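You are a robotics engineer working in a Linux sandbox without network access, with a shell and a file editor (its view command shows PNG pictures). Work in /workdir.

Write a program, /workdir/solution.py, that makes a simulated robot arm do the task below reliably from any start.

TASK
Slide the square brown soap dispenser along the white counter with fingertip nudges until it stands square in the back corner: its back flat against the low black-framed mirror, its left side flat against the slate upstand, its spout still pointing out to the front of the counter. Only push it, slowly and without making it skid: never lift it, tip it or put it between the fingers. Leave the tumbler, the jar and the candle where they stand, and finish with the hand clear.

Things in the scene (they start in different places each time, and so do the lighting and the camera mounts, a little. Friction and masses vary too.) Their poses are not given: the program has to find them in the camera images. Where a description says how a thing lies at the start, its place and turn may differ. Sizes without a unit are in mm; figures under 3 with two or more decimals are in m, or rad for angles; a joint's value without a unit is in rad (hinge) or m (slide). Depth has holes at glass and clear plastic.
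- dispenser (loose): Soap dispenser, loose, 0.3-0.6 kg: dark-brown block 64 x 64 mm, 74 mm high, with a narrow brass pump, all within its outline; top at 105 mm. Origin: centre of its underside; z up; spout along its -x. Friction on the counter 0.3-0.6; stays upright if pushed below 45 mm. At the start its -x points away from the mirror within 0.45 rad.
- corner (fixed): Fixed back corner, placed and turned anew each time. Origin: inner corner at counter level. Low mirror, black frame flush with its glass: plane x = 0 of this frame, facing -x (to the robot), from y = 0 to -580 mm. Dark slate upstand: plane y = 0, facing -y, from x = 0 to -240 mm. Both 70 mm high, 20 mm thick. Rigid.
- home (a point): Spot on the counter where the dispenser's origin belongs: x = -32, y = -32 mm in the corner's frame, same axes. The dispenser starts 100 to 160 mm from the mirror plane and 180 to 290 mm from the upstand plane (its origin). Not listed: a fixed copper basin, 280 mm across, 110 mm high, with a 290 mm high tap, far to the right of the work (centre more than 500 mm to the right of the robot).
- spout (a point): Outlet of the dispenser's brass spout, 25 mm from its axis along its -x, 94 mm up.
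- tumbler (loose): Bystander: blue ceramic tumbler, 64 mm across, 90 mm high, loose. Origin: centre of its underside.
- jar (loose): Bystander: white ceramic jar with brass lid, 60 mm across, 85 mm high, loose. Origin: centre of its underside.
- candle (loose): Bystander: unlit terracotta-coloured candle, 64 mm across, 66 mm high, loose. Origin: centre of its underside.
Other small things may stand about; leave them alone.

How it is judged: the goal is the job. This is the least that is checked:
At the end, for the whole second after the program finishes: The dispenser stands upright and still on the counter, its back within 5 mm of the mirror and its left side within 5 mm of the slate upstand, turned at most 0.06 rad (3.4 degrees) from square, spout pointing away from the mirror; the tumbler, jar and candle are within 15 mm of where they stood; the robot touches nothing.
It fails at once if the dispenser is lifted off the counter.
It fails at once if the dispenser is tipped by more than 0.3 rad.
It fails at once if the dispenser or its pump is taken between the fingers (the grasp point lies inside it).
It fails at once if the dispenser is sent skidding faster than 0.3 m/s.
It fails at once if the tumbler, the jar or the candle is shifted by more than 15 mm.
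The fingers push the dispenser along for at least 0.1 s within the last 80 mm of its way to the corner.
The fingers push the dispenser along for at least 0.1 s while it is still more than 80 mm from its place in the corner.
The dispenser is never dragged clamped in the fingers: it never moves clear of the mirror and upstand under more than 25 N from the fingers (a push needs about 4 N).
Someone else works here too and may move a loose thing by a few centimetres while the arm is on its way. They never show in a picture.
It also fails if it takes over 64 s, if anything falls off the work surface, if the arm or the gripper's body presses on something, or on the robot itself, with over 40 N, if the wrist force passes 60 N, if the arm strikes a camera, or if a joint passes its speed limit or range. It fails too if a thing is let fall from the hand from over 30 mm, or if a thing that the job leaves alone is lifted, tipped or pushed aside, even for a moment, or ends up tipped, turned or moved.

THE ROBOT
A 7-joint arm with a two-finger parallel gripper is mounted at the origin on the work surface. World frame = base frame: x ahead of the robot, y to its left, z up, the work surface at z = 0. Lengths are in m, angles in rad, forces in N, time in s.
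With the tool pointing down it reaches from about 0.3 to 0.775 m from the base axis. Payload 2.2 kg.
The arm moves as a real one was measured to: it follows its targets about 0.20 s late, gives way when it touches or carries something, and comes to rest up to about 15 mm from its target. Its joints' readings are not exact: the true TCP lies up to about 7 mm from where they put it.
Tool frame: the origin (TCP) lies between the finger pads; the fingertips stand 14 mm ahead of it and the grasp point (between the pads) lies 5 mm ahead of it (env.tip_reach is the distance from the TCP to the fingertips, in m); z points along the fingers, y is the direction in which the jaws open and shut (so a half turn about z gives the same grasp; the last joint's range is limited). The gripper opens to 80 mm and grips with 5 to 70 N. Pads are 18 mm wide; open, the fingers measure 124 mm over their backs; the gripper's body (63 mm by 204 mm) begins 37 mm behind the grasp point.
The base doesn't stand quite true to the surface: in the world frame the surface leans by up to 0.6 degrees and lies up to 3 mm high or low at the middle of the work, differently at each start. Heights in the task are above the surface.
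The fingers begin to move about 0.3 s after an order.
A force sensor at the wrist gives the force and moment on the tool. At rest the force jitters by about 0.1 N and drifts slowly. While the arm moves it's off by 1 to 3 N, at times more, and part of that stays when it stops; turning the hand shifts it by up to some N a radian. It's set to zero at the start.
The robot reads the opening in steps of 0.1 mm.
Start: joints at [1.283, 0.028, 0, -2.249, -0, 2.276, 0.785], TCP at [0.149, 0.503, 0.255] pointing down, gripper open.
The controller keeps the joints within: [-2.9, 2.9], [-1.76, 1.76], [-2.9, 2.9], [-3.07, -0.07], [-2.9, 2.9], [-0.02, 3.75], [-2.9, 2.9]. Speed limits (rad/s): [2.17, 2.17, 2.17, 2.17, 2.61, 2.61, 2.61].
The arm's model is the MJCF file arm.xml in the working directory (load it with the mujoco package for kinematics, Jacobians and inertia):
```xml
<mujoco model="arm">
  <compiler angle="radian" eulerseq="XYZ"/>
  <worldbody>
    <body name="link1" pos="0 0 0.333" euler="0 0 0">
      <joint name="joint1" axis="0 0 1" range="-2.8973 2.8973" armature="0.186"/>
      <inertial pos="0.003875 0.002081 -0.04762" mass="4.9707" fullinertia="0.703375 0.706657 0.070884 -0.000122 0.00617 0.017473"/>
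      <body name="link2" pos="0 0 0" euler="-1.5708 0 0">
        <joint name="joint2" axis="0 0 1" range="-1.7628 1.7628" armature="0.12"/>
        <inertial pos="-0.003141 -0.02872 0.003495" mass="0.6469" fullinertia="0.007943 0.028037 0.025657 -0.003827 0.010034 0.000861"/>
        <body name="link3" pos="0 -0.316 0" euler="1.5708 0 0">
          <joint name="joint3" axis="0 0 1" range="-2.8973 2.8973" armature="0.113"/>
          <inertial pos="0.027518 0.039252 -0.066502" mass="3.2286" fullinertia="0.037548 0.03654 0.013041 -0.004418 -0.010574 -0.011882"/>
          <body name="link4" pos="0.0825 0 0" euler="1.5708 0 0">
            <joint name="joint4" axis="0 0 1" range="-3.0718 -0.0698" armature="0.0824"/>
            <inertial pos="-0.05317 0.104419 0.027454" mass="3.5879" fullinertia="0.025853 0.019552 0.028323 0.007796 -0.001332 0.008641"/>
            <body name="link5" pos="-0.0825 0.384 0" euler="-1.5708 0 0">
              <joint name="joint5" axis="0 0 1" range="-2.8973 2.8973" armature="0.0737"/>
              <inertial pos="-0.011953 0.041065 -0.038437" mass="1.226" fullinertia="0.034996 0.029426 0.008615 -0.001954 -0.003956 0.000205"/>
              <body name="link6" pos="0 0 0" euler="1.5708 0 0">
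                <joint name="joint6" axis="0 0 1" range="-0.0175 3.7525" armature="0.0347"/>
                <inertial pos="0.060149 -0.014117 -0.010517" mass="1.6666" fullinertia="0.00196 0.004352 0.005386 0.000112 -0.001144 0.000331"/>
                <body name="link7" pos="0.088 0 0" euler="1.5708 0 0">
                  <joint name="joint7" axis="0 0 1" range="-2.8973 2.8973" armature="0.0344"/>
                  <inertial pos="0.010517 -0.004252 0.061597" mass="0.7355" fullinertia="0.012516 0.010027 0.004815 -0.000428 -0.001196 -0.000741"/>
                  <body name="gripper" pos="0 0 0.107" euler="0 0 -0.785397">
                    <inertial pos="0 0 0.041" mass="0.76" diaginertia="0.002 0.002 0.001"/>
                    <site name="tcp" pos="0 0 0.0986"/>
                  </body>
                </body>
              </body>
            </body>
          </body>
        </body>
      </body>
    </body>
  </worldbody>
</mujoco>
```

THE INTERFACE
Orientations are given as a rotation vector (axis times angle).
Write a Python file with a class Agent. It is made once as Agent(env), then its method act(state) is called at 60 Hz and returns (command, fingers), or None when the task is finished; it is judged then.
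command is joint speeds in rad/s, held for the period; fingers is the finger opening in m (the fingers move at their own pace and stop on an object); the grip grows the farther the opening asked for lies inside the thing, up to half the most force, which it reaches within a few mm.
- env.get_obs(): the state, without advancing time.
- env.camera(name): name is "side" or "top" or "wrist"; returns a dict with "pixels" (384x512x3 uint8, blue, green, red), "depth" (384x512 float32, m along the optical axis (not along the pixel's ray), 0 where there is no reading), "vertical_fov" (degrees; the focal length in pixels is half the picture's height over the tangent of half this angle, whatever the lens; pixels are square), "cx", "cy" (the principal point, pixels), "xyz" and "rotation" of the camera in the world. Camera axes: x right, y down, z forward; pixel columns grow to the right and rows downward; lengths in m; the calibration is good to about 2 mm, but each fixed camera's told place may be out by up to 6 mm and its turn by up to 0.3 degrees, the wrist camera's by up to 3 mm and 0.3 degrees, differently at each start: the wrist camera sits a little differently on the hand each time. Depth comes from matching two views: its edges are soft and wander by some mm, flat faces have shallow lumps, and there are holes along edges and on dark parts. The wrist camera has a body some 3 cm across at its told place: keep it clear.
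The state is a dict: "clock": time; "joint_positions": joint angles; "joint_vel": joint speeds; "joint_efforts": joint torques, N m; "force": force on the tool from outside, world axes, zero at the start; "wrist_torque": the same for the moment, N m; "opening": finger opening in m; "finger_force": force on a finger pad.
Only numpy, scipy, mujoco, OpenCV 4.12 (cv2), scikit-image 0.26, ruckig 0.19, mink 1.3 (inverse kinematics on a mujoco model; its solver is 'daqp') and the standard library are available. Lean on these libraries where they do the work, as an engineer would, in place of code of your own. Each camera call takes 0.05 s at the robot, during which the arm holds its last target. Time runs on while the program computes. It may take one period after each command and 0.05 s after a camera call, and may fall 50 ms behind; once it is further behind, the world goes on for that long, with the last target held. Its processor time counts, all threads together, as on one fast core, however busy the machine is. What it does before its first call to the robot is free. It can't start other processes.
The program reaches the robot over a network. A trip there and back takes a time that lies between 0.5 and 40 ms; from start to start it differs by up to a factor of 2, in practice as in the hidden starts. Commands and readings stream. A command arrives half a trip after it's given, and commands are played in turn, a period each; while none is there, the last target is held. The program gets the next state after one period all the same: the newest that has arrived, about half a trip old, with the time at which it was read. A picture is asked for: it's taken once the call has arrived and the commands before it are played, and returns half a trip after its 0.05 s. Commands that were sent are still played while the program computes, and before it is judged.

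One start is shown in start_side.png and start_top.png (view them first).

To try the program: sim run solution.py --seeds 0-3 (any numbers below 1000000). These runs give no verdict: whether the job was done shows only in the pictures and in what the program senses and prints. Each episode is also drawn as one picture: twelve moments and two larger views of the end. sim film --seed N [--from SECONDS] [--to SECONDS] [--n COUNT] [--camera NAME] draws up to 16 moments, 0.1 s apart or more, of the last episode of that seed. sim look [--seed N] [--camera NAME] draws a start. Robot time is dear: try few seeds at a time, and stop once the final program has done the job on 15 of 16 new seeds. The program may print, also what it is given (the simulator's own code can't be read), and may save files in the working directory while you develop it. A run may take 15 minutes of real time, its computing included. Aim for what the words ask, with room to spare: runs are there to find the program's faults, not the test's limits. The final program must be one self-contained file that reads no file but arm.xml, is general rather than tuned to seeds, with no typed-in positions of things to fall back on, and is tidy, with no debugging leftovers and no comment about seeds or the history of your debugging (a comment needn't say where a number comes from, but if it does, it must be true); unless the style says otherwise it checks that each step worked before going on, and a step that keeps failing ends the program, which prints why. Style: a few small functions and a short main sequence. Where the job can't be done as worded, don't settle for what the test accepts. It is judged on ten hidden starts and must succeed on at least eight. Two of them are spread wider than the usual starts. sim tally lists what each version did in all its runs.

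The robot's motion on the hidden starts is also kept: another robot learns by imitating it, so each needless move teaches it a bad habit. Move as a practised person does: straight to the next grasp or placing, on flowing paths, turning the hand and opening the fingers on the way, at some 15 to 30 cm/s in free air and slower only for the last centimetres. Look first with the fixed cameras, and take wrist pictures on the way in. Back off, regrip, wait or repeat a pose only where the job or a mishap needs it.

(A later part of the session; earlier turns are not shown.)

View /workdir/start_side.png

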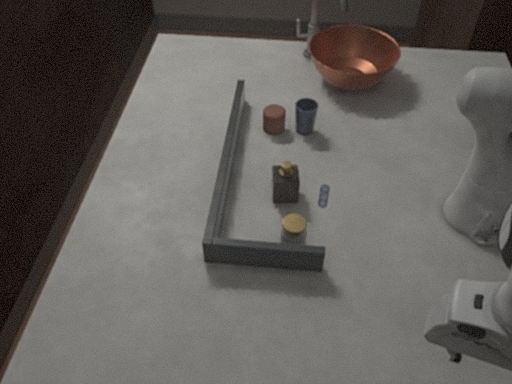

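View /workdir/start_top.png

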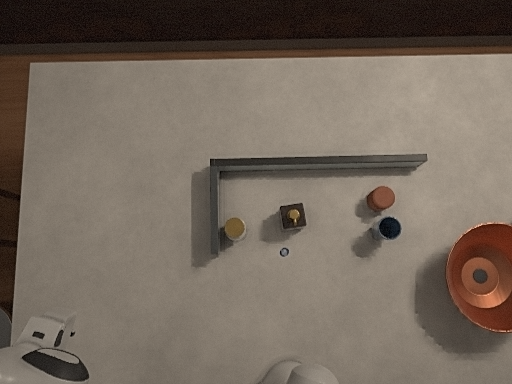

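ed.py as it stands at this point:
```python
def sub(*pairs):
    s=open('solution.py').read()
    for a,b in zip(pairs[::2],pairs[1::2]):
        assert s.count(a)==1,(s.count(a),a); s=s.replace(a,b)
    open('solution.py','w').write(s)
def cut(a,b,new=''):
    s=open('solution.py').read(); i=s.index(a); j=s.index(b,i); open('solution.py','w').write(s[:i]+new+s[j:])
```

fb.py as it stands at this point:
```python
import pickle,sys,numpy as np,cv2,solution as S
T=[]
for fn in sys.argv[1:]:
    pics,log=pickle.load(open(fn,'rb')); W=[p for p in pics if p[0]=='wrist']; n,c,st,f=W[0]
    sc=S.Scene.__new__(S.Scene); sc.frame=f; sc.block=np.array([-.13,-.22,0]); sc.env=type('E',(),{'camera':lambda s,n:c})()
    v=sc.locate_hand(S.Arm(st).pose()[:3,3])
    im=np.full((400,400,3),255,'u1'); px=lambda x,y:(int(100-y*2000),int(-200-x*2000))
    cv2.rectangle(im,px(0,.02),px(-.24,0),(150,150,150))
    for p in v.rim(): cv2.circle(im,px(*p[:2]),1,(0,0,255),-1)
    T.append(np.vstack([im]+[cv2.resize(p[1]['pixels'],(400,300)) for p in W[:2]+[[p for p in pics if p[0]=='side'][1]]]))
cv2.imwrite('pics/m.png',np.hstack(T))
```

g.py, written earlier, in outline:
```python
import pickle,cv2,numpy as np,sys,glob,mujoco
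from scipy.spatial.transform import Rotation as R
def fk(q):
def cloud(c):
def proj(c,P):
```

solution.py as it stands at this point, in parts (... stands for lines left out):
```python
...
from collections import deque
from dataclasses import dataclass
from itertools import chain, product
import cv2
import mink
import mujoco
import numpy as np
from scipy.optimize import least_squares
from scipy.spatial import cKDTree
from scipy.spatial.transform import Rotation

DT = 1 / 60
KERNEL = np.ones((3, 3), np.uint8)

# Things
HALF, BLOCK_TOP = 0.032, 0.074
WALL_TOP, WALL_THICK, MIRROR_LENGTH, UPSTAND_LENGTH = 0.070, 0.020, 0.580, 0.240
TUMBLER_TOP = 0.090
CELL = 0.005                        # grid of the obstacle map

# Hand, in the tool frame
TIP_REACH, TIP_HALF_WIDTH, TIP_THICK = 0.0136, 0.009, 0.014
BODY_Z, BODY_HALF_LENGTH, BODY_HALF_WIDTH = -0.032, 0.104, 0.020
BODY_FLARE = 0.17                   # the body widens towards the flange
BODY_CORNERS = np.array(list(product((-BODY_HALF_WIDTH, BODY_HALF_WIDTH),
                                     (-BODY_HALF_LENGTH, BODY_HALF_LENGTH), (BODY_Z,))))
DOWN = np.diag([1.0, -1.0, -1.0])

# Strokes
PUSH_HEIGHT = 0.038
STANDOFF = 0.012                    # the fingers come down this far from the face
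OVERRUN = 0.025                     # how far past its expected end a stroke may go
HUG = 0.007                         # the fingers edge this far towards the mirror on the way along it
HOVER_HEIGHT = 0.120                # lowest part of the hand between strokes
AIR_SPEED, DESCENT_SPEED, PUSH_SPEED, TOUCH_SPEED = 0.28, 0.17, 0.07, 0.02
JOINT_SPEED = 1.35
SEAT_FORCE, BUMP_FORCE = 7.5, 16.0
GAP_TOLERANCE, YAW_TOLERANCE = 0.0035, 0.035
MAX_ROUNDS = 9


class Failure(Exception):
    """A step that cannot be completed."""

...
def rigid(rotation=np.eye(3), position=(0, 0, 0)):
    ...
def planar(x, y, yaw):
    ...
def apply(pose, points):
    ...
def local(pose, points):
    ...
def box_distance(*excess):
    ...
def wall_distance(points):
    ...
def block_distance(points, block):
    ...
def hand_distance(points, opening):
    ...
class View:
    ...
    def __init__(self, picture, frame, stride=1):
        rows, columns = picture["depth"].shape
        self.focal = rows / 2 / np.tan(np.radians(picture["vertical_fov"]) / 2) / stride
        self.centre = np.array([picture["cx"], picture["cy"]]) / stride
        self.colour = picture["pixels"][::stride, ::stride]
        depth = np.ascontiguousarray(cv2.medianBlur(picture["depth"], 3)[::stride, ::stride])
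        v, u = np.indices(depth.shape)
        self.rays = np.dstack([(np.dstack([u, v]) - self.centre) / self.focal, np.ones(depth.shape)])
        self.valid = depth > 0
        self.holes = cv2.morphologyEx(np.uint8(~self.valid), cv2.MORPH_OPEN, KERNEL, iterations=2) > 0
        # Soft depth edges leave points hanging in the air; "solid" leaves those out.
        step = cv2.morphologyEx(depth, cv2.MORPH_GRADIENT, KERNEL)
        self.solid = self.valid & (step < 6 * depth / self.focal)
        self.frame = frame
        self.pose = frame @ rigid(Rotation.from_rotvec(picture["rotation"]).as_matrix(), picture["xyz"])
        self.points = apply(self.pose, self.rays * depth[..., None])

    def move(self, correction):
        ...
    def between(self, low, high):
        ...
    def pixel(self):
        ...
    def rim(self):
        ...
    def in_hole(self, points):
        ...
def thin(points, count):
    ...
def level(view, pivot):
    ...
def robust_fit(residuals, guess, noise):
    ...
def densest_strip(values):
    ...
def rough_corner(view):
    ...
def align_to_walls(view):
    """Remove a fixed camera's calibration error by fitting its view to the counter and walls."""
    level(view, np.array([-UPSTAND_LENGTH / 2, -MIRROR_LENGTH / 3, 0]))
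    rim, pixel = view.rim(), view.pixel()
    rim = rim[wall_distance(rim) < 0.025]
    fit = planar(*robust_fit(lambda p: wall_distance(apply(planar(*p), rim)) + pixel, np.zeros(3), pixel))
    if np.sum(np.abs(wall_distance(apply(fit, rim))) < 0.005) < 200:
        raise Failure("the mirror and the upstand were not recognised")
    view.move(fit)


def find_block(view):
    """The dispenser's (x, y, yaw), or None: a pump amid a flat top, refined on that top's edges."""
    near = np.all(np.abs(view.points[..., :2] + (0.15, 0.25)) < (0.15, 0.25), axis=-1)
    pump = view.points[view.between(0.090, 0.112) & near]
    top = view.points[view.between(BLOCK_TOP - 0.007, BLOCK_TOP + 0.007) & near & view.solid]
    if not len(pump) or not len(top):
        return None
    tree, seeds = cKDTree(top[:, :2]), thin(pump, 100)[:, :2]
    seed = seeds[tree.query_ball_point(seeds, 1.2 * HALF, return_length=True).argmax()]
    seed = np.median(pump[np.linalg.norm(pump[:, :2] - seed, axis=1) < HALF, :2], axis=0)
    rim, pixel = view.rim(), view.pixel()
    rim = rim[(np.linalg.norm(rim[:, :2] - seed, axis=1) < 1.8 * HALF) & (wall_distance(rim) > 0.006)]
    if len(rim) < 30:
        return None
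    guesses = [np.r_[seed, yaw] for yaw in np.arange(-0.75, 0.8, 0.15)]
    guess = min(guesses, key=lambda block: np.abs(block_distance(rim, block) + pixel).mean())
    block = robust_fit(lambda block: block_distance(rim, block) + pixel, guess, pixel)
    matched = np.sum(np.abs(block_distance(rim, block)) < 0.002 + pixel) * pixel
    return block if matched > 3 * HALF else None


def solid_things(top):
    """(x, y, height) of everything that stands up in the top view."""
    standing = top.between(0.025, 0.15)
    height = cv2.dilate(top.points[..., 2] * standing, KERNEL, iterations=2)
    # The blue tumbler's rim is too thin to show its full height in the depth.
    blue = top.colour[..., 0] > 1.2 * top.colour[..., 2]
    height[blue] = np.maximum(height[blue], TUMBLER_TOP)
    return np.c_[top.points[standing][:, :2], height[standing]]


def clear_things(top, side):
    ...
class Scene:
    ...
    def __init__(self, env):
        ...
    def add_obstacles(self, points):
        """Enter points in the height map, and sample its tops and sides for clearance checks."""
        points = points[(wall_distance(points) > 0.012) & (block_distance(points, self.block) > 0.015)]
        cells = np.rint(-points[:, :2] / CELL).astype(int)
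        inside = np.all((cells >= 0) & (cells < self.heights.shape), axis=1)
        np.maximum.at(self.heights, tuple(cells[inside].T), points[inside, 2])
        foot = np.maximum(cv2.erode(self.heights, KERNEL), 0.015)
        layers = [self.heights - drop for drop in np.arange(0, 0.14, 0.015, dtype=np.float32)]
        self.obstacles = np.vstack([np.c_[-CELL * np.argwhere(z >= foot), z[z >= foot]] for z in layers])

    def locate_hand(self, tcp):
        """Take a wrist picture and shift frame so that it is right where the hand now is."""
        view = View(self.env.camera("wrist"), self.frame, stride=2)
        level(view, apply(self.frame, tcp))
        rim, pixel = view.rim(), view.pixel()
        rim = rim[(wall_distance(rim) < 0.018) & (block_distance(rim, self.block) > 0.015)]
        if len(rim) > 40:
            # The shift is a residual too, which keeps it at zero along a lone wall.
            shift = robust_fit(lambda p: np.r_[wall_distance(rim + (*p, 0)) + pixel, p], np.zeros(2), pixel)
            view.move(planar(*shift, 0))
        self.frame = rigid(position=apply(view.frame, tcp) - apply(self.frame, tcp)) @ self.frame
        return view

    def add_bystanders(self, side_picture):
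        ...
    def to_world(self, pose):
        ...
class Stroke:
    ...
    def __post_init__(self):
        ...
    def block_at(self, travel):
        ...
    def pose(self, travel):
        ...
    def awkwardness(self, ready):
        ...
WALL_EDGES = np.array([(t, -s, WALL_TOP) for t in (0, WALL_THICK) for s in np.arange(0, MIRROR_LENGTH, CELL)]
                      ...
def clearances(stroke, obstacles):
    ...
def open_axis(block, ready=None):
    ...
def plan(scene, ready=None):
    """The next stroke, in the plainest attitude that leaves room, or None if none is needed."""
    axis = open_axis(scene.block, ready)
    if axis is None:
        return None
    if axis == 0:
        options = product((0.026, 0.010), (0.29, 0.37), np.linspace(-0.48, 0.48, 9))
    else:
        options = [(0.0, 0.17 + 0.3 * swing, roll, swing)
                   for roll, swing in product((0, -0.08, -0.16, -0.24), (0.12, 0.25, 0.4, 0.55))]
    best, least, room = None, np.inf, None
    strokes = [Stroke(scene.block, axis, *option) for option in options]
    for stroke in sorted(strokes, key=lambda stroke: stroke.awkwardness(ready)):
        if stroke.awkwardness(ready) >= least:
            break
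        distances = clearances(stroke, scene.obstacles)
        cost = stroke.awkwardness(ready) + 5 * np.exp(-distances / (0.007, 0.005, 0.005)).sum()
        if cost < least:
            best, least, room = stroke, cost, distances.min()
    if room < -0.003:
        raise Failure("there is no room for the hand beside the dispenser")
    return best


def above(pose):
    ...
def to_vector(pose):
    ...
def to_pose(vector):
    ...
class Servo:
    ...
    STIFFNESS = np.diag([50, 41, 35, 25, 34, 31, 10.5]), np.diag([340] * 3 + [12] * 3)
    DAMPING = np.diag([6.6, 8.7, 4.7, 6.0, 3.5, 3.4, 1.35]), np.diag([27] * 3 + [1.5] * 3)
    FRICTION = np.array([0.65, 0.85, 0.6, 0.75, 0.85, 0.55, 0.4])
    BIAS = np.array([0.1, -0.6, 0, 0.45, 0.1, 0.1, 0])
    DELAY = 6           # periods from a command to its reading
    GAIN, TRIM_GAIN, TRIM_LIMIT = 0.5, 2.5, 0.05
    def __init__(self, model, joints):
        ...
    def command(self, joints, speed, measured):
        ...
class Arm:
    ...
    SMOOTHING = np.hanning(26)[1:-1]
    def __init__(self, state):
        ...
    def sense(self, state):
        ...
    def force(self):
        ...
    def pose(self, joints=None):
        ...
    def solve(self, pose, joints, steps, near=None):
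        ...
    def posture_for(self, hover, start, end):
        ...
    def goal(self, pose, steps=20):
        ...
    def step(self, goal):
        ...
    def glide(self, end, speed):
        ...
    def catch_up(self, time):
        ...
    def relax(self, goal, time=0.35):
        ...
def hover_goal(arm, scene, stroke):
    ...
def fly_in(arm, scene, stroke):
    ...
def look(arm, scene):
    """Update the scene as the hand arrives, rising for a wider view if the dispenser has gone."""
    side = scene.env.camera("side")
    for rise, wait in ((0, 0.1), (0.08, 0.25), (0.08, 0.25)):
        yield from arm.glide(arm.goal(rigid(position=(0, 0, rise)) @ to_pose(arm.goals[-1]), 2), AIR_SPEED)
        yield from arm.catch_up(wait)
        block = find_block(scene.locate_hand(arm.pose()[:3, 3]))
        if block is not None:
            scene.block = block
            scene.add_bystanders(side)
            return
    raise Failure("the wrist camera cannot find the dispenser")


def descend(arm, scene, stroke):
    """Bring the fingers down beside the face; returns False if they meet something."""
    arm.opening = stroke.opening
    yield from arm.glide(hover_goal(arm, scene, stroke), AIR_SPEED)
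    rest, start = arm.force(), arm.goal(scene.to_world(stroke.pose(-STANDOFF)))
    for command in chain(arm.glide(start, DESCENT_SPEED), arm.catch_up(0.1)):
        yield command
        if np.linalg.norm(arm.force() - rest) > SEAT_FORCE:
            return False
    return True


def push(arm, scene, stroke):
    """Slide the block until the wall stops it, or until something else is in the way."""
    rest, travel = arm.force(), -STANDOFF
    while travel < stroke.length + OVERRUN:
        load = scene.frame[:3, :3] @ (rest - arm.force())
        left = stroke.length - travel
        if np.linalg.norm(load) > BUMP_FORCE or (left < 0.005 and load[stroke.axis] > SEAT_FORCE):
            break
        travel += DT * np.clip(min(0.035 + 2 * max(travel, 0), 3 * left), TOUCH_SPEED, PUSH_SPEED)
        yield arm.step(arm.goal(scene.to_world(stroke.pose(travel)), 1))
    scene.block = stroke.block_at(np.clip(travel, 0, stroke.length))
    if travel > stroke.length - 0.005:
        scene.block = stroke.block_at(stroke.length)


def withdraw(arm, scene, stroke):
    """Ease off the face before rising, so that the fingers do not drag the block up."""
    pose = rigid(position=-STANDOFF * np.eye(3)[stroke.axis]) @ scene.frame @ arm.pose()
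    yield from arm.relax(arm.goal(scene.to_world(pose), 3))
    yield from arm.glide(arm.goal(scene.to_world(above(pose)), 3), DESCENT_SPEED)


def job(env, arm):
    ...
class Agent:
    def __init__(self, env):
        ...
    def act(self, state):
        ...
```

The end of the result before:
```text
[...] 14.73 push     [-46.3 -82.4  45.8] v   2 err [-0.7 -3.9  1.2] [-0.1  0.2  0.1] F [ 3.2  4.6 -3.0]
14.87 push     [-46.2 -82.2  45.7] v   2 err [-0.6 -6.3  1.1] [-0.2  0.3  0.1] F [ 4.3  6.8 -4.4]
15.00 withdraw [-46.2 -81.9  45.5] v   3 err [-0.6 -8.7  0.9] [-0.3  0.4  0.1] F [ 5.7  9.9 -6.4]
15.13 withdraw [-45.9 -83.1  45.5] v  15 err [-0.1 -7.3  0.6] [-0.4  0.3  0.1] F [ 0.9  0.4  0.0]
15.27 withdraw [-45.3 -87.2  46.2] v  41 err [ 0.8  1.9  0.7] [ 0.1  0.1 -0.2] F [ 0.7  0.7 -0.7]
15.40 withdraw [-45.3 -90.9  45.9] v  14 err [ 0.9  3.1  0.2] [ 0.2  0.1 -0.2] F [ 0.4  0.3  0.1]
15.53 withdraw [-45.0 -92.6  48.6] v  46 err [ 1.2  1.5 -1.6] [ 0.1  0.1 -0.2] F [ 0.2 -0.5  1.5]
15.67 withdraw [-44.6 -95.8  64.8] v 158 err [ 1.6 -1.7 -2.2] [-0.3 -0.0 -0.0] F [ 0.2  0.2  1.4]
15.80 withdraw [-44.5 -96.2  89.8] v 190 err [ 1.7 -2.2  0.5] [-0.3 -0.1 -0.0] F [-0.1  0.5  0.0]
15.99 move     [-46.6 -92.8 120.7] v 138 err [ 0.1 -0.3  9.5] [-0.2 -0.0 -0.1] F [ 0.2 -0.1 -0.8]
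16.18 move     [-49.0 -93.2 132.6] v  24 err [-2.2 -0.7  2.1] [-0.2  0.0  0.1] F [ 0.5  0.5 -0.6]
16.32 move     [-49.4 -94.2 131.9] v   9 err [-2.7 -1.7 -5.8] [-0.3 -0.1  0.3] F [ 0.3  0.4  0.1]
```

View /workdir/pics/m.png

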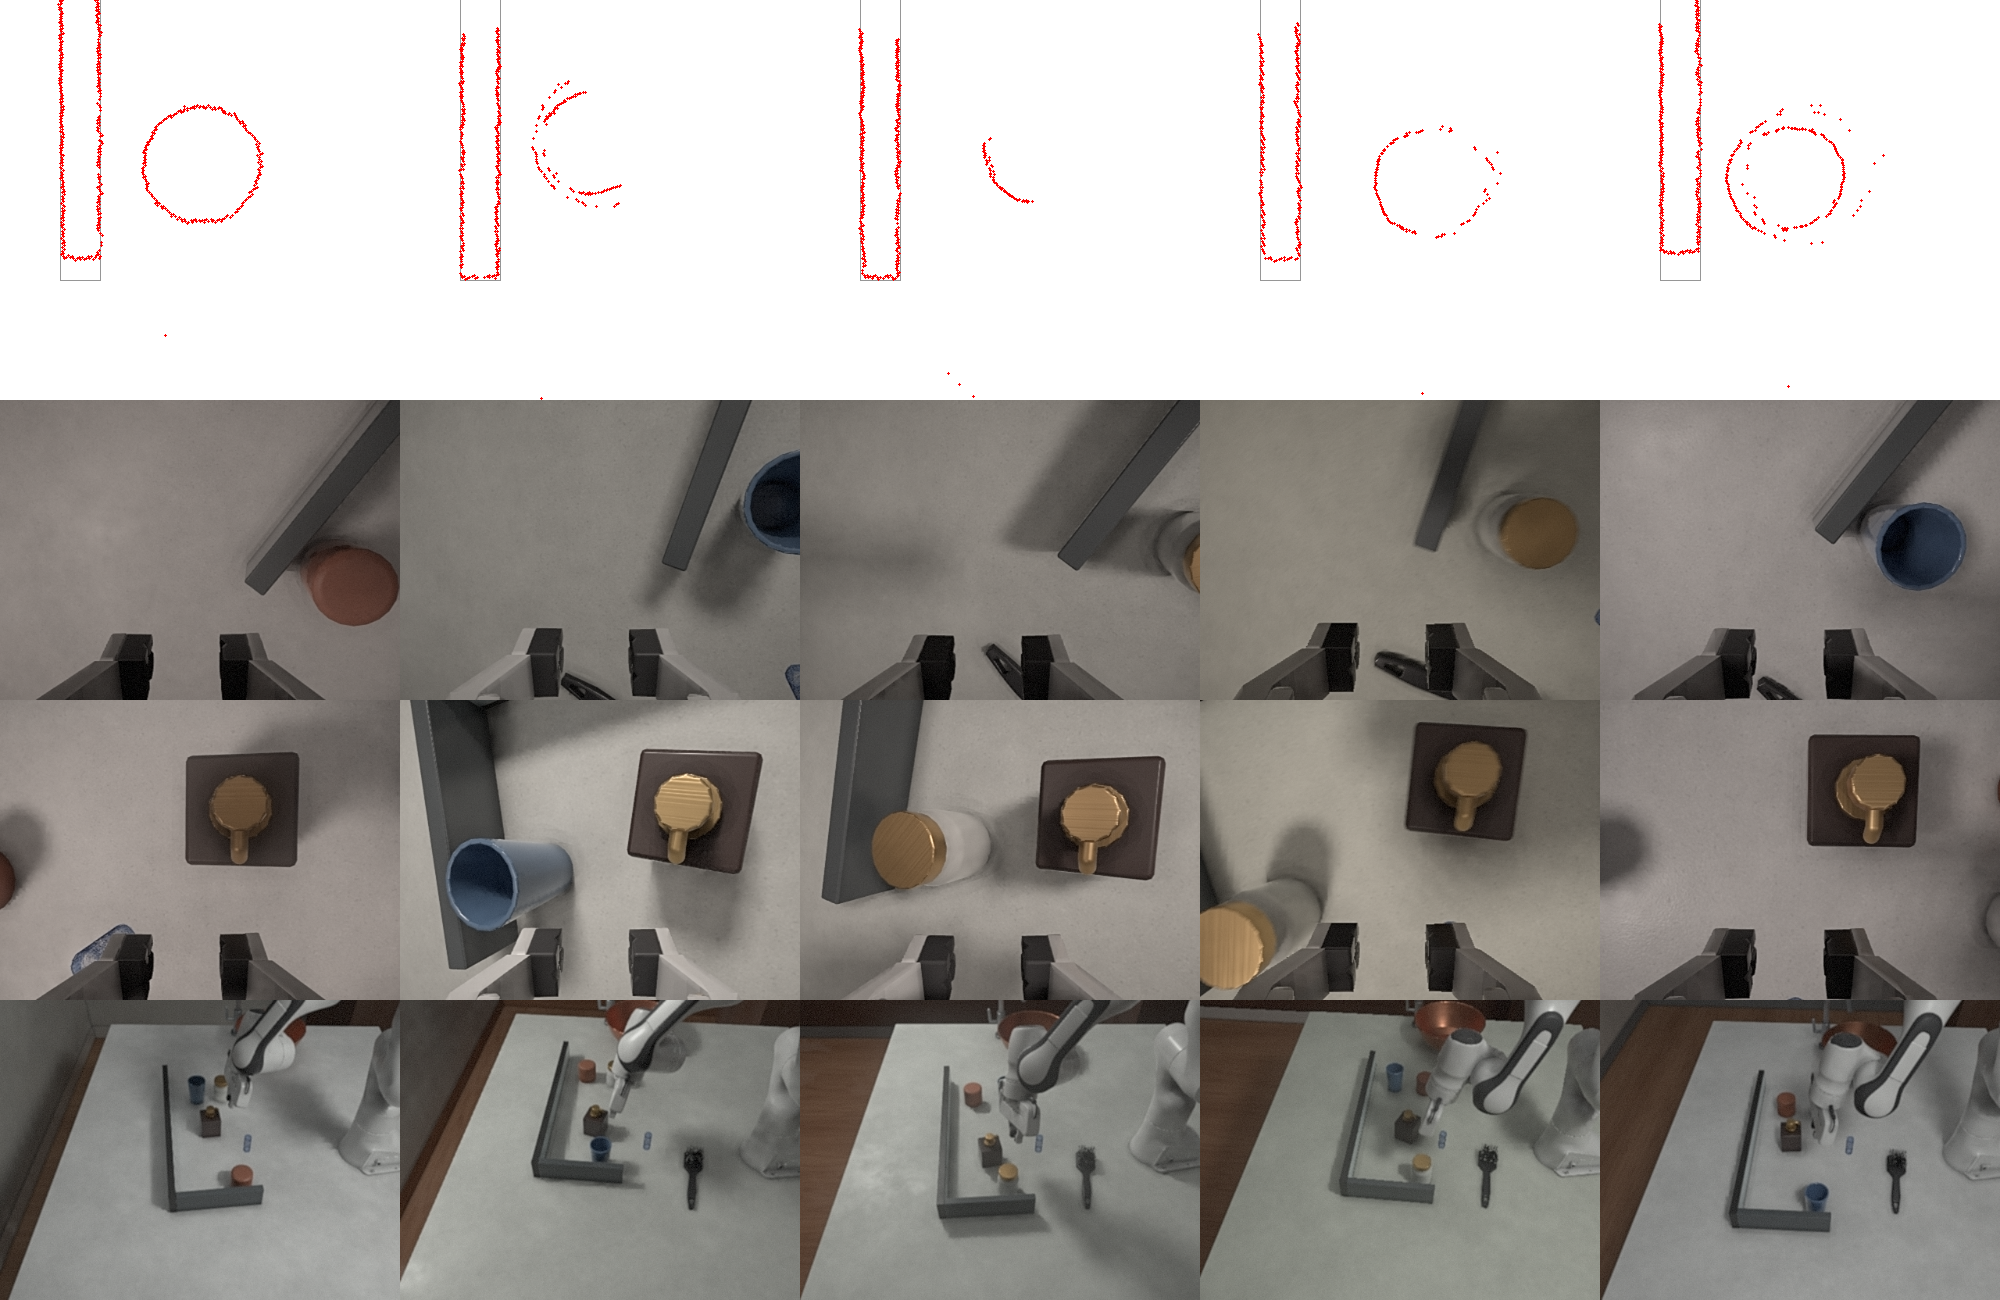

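```bash
cd /workdir; python - <<'E'
from ed import *
cut('        rim, pixel = view.rim(), view.pixel()\n        rim = rim[(wall_d','        self.frame = rigid(position=apply','        view.move(planar(*wall_shift(view, self.block), 0))\n')
cut('def push(arm','def withdraw','''def push(arm, scene, stroke):
    """Slide the block until the wall stops it, or until something else is in the way."""
    rest, travel, sliding = arm.force(), -STANDOFF, SLIDING_FORCE
    while travel < stroke.length + OVERRUN:
        load, left = scene.frame[:3, :3] @ (rest - arm.force()), stroke.length - travel
        if travel > 0.01 and left > WALL_ZONE:
            sliding += 0.05 * (load[stroke.axis] - sliding)
        if np.linalg.norm(load) > JAM_FORCE or (left < WALL_ZONE and load[stroke.axis] > sliding + SEAT_FORCE):
            break
        travel += DT * np.clip(min(0.04 + 2 * max(travel, 0), 3 * left), TOUCH_SPEED, PUSH_SPEED)
        yield arm.step(arm.goal(scene.to_world(stroke.pose(travel)), 1))
    scene.block = stroke.block_at(stroke.length if left < WALL_ZONE else max(travel, 0))


''')
sub('def find_block(view):','''def wall_shift(view, block):
    """The (x, y) shift that puts the walls in a wrist view where they belong."""
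    rim, pixel = view.rim(), view.pixel()
    rim = rim[(wall_distance(rim) < 0.025) & (block_distance(rim, block) > 0.015)]
    if len(rim) < 100:
        return np.zeros(2)

    def residuals(shift):
        # The shift is a residual too, which keeps it at zero along a lone wall.
        return np.r_[wall_distance(rim + (*shift, 0)) + pixel, shift]

    guesses = np.array(list(product(np.linspace(-0.02, 0.02, 11), repeat=2)))
    guess = min(guesses, key=lambda shift: np.minimum(np.abs(residuals(shift)), 0.006).sum() + np.abs(shift).sum())
    return robust_fit(residuals, guess, pixel)


def find_block(view):''',
'def solid_things(top):','''def check_spout(view, block):
    """The block's outline repeats every quarter turn; the spout tells which face is the front."""
    points = local(planar(*block), view.points[view.between(0.092, 0.106) & view.solid])
    spout = points[np.abs(np.hypot(points[:, 0], points[:, 1]) - SPOUT_REACH) < 0.005]
    if len(spout) > 10 and np.median(spout[:, 0]) > -SPOUT_REACH / 2:
        raise Failure("the spout does not point to the front")


def solid_things(top):''',
'HALF, BLOCK_TOP = 0.032, 0.074','HALF, BLOCK_TOP, SPOUT_REACH = 0.032, 0.074, 0.025',
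'''KERNEL, iterations=2)
    # The blue''','''KERNEL, iterations=2)
    standing &= top.points[..., 2] > height - 0.03
    # The blue''',
'block_distance(points, self.block) > 0.015','block_distance(points, self.block) > 0.022',
'''        block = find_block(scene.locate_hand(arm.pose()[:3, 3]))
        if block is not None:
''','''        view = scene.locate_hand(arm.pose()[:3, 3])
        block = find_block(view)
        if block is not None:
            check_spout(view, block)
''',
'SEAT_FORCE, BUMP_FORCE = 7.5, 16.0','''SLIDING_FORCE = 3.0                 # assumed until it has been measured
SEAT_FORCE = 4.5                    # rise over the sliding force that tells of the wall
BUMP_FORCE, JAM_FORCE = 7.5, 18.0   # these end a descent and a push early''','rest) > SEAT_FORCE','rest) > BUMP_FORCE',
'OVERRUN = 0.025 ','WALL_ZONE = 0.005                   # how far before its expected end a stroke may meet the wall\nOVERRUN = 0.025 ',
'room < -0.003','room < 0','= 0.0035, 0.035','= 0.0028, 0.035')
E
sed -i 's/S.Scene=Sc;/S.Scene=Sc; S.check_spout=lambda *a:0;/' osim.py
python fb.py $(ls -t data/r_* | head -5|tac)
cat > mom.py <<'E'
from g import *
np.set_printoptions(precision=1,suppress=True)
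for fn in sys.argv[1:]:
    pics,log=pickle.load(open(fn,'rb'))
    for i in range(1,len(log)):
        if log[i][1]=='withdraw' and log[i-1][1]=='push':
            av=lambda k,a,b:np.mean([l[0][k] for l in log[i+a:i+b]],0)
            p,Rm=fk(log[i][0]['joint_positions']); F=(av('force',-3,4)-av('force',24,30))@Rm; M=(av('wrist_torque',-3,4)-av('wrist_torque',24,30))@Rm
            r=np.cross(F,M)/(F@F); r=r+F*(.009-r[0])/F[0]; print(fn,'F tool',F,'line of force at x=9mm',r*1e3)
E
python mom.py data/r_*
cat solution.py - > survey.py <<'E'

import pickle
np.set_printoptions(precision=0,suppress=True)
class Agent:
    def __init__(s,env): s.env=env; s.p={}
    def camera(s,n): s.p[n]=s.env.camera(n); return s.p[n]
    def act(s,st):
        try:
            sc=Scene(s); a=plan(sc); o=[sc.block*1e3,a.opening,a.lean,round(a.roll,2),clearances(a,sc.obstacles)*1e3]; sc.block=a.block_at(a.length); a=plan(sc); print(*o,a.roll,a.swing,clearances(a,sc.obstacles)*1e3,np.linalg.inv(sc.frame)[:2,3]*1e3)
        except Failure as e: print('FAIL',e)
        pickle.dump(s.p,open('data/s_%d.pkl'%(s.p['top']['xyz'][0]*1e6),'wb'))
E
sim run survey.py --seeds 10-39 | grep -E "ran|\[|FAIL|rror" | paste - - | cut -c1-190
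```

View /workdir/pics/m.png

```text
data/r_311029.pkl F tool [-6.4 -1.5 -5.5] line of force at x=9mm [  9.   -1.2 226.1]
data/r_311029.pkl F tool [-4.2 -5.9 -6.7] line of force at x=9mm [  9.   15.9 223.7]
data/r_318206.pkl F tool [-5.7 -1.  -6.6] line of force at x=9mm [  9.   -1.8 238.3]
data/r_318206.pkl F tool [-7.5 -2.2 -2.8] line of force at x=9mm [  9.    6.6 214. ]
data/r_321611.pkl F tool [-6.8 -0.5 -6.7] line of force at x=9mm [  9.  -11.8 228.2]
data/r_321611.pkl F tool [-1.8 -8.  -8.4] line of force at x=9mm [  9.   11.2 211.6]
data/r_343312.pkl F tool [-6.  -0.  -9.6] line of force at x=9mm [  9.   -3.6 221.5]
data/r_343312.pkl F tool [-4.9 -6.2 -9. ] line of force at x=9mm [  9.   15.5 226.3]
data/r_348072.pkl F tool [ -5.8  -1.  -10.1] line of force at x=9mm [  9.   -2.5 235.6]
data/r_348072.pkl F tool [-3.7 -4.9 -8. ] line of force at x=9mm [  9.    4.2 215.4]
seed 10: ran (1.48 s, 0.07 s of it while the program computed)	    [-135. -185.  -88.] 0.026 0.29 0.36 [25. 66. 30.] -0.24 0.4 [35. 16. 37.] [682. 173.]
seed 11: ran (1.5 s, 0.08 s of it while the program computed)	    [-105. -218.   22.] 0.026 0.29 -0.24 [10. 67. 45.] -0.24 0.55 [33. 16. 32.] [579. 273.]
seed 12: ran (1.49 s, 0.07 s of it while the program computed)	    [-107. -194.   91.] 0.026 0.29 0.0 [ 6. 68. 73.] -0.24 0.4 [25. 16. 37.] [574. 280.]
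seed 13: ran (1.5 s, 0.07 s of it while the program computed)	    [-106. -181.  281.] 0.026 0.29 0.36 [31. 66. 30.] -0.24 0.4 [41. 16. 37.] [629. 222.]
seed 14: ran (1.48 s, 0.06 s of it while the program computed)	    [-132. -225. -416.] 0.026 0.29 0.12 [25. 67. 59.] -0.24 0.4 [33. 16. 37.] [608. 250.]
seed 15: ran (1.42 s)	    [-131. -181.  254.] 0.026 0.29 0.36 [27. 67. 30.] -0.24 0.4 [44. 16. 37.] [624. 249.]
seed 16: ran (1.47 s, 0.06 s of it while the program computed)	    [-157. -201.  179.] 0.026 0.29 0.12 [25. 67. 59.] -0.24 0.4 [39. 16. 37.] [652. 211.]
seed 17: ran (1.48 s, 0.06 s of it while the program computed)	    [-116. -286.   52.] 0.026 0.29 0.0 [26. 68. 73.] -0.24 0.12 [24. 17. 46.] [649. 275.]
seed 18: ran (1.49 s, 0.06 s of it while the program computed)	    [-132. -273.  160.] 0.026 0.29 -0.12 [27. 67. 59.] -0.24 0.4 [20. 16. 37.] [682. 223.]
seed 19: ran (1.48 s, 0.06 s of it while the program computed)	    [-141. -188.  -26.] 0.026 0.29 0.24 [14. 67. 45.] -0.24 0.4 [39. 16. 37.] [643. 256.]
seed 20: ran (1.5 s, 0.07 s of it while the program computed)	    [-117. -239. -223.] 0.026 0.29 0.12 [24. 67. 59.] -0.24 0.55 [35. 16. 32.] [612. 271.]
seed 21: ran (1.47 s, 0.06 s of it while the program computed)	    [-103. -217.  114.] 0.026 0.29 0.12 [28. 67. 59.] -0.24 0.55 [30. 16. 32.] [694. 207.]
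seed 22: ran (1.49 s, 0.07 s of it while the program computed)	    [-156. -227. -330.] 0.026 0.29 0.12 [25. 67. 59.] -0.24 0.55 [37. 16. 32.] [671. 223.]
seed 23: ran (1.47 s, 0.06 s of it while the program computed)	    [-117. -236. -102.] 0.026 0.29 0.0 [34. 68. 73.] -0.24 0.4 [35. 16. 37.] [671. 144.]
seed 24: ran (1.47 s, 0.05 s of it while the program computed)	    [-116. -197.  -69.] 0.026 0.29 0.24 [26. 66. 45.] -0.24 0.55 [27. 16. 32.] [560. 171.]
seed 25: ran (1.42 s)	    [-153. -262.  433.] 0.026 0.29 0.0 [31. 68. 73.] -0.24 0.4 [35. 16. 37.] [590. 149.]
seed 26: ran (1.47 s, 0.05 s of it while the program computed)	    [-127. -267. -154.] 0.026 0.29 0.0 [28. 68. 73.] -0.24 0.4 [14. 16. 37.] [604. 185.]
seed 27: ran (1.5 s, 0.07 s of it while the program computed)	    [-142. -185. -224.] 0.026 0.29 0.36 [23. 66. 30.] -0.24 0.4 [31. 16. 37.] [670. 125.]
seed 28: ran (1.48 s, 0.06 s of it while the program computed)	    [-129. -200.  293.] 0.026 0.29 0.24 [31. 66. 45.] -0.24 0.55 [29. 16. 32.] [636. 327.]
seed 29: ran (1.42 s)	    [-159. -262.  107.] 0.026 0.29 0.36 [20. 66. 30.] -0.16 0.4 [29. 13. 45.] [623. 197.]
seed 30: ran (1.48 s, 0.06 s of it while the program computed)	    [-135. -223.  213.] 0.026 0.29 0.12 [29. 67. 59.] -0.24 0.55 [32. 16. 32.] [579. 145.]
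seed 31: ran (1.47 s, 0.05 s of it while the program computed)	    [-102. -254.  458.] 0.026 0.29 0.0 [43. 68. 73.] -0.24 0.55 [27. 16. 32.] [689. 176.]
seed 32: ran (1.47 s, 0.06 s of it while the program computed)	    [-111. -237.   42.] 0.026 0.29 0.36 [29. 67. 30.] -0.24 0.4 [28. 16. 37.] [572. 152.]
seed 33: ran (1.47 s, 0.05 s of it while the program computed)	    [-148. -232. -389.] 0.026 0.29 0.12 [18. 67. 59.] -0.24 0.4 [39. 16. 37.] [622. 193.]
seed 34: ran (1.48 s, 0.06 s of it while the program computed)	    [-129. -183.  153.] 0.026 0.29 0.36 [19. 66. 30.] -0.24 0.55 [37. 16. 32.] [623. 227.]
seed 35: ran (1.48 s, 0.07 s of it while the program computed)	    [-110. -187. -274.] 0.026 0.29 0.24 [23. 66. 45.] -0.24 0.55 [34. 16. 32.] [579. 235.]
seed 36: ran (1.47 s, 0.06 s of it while the program computed)	    [-146. -274.  -53.] 0.026 0.29 0.0 [34. 68. 73.] -0.16 0.25 [21. 13. 51.] [650. 239.]
seed 37: ran (1.47 s, 0.05 s of it while the program computed)	    [-150. -276.  103.] 0.026 0.29 0.0 [27. 68. 73.] 0 0.12 [21.  8. 74.] [571. 272.]
seed 38: ran (1.47 s, 0.06 s of it while the program computed)	    [-133. -236. -401.] 0.026 0.29 0.12 [25. 67. 59.] -0.24 0.4 [28. 16. 37.] [579. 174.]
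seed 39: ran (1.47 s, 0.05 s of it while the program computed)	    [-105. -217.  174.] 0.026 0.29 0.0 [26. 68. 73.] -0.24 0.4 [26. 16. 37.] [699. 147.]
```

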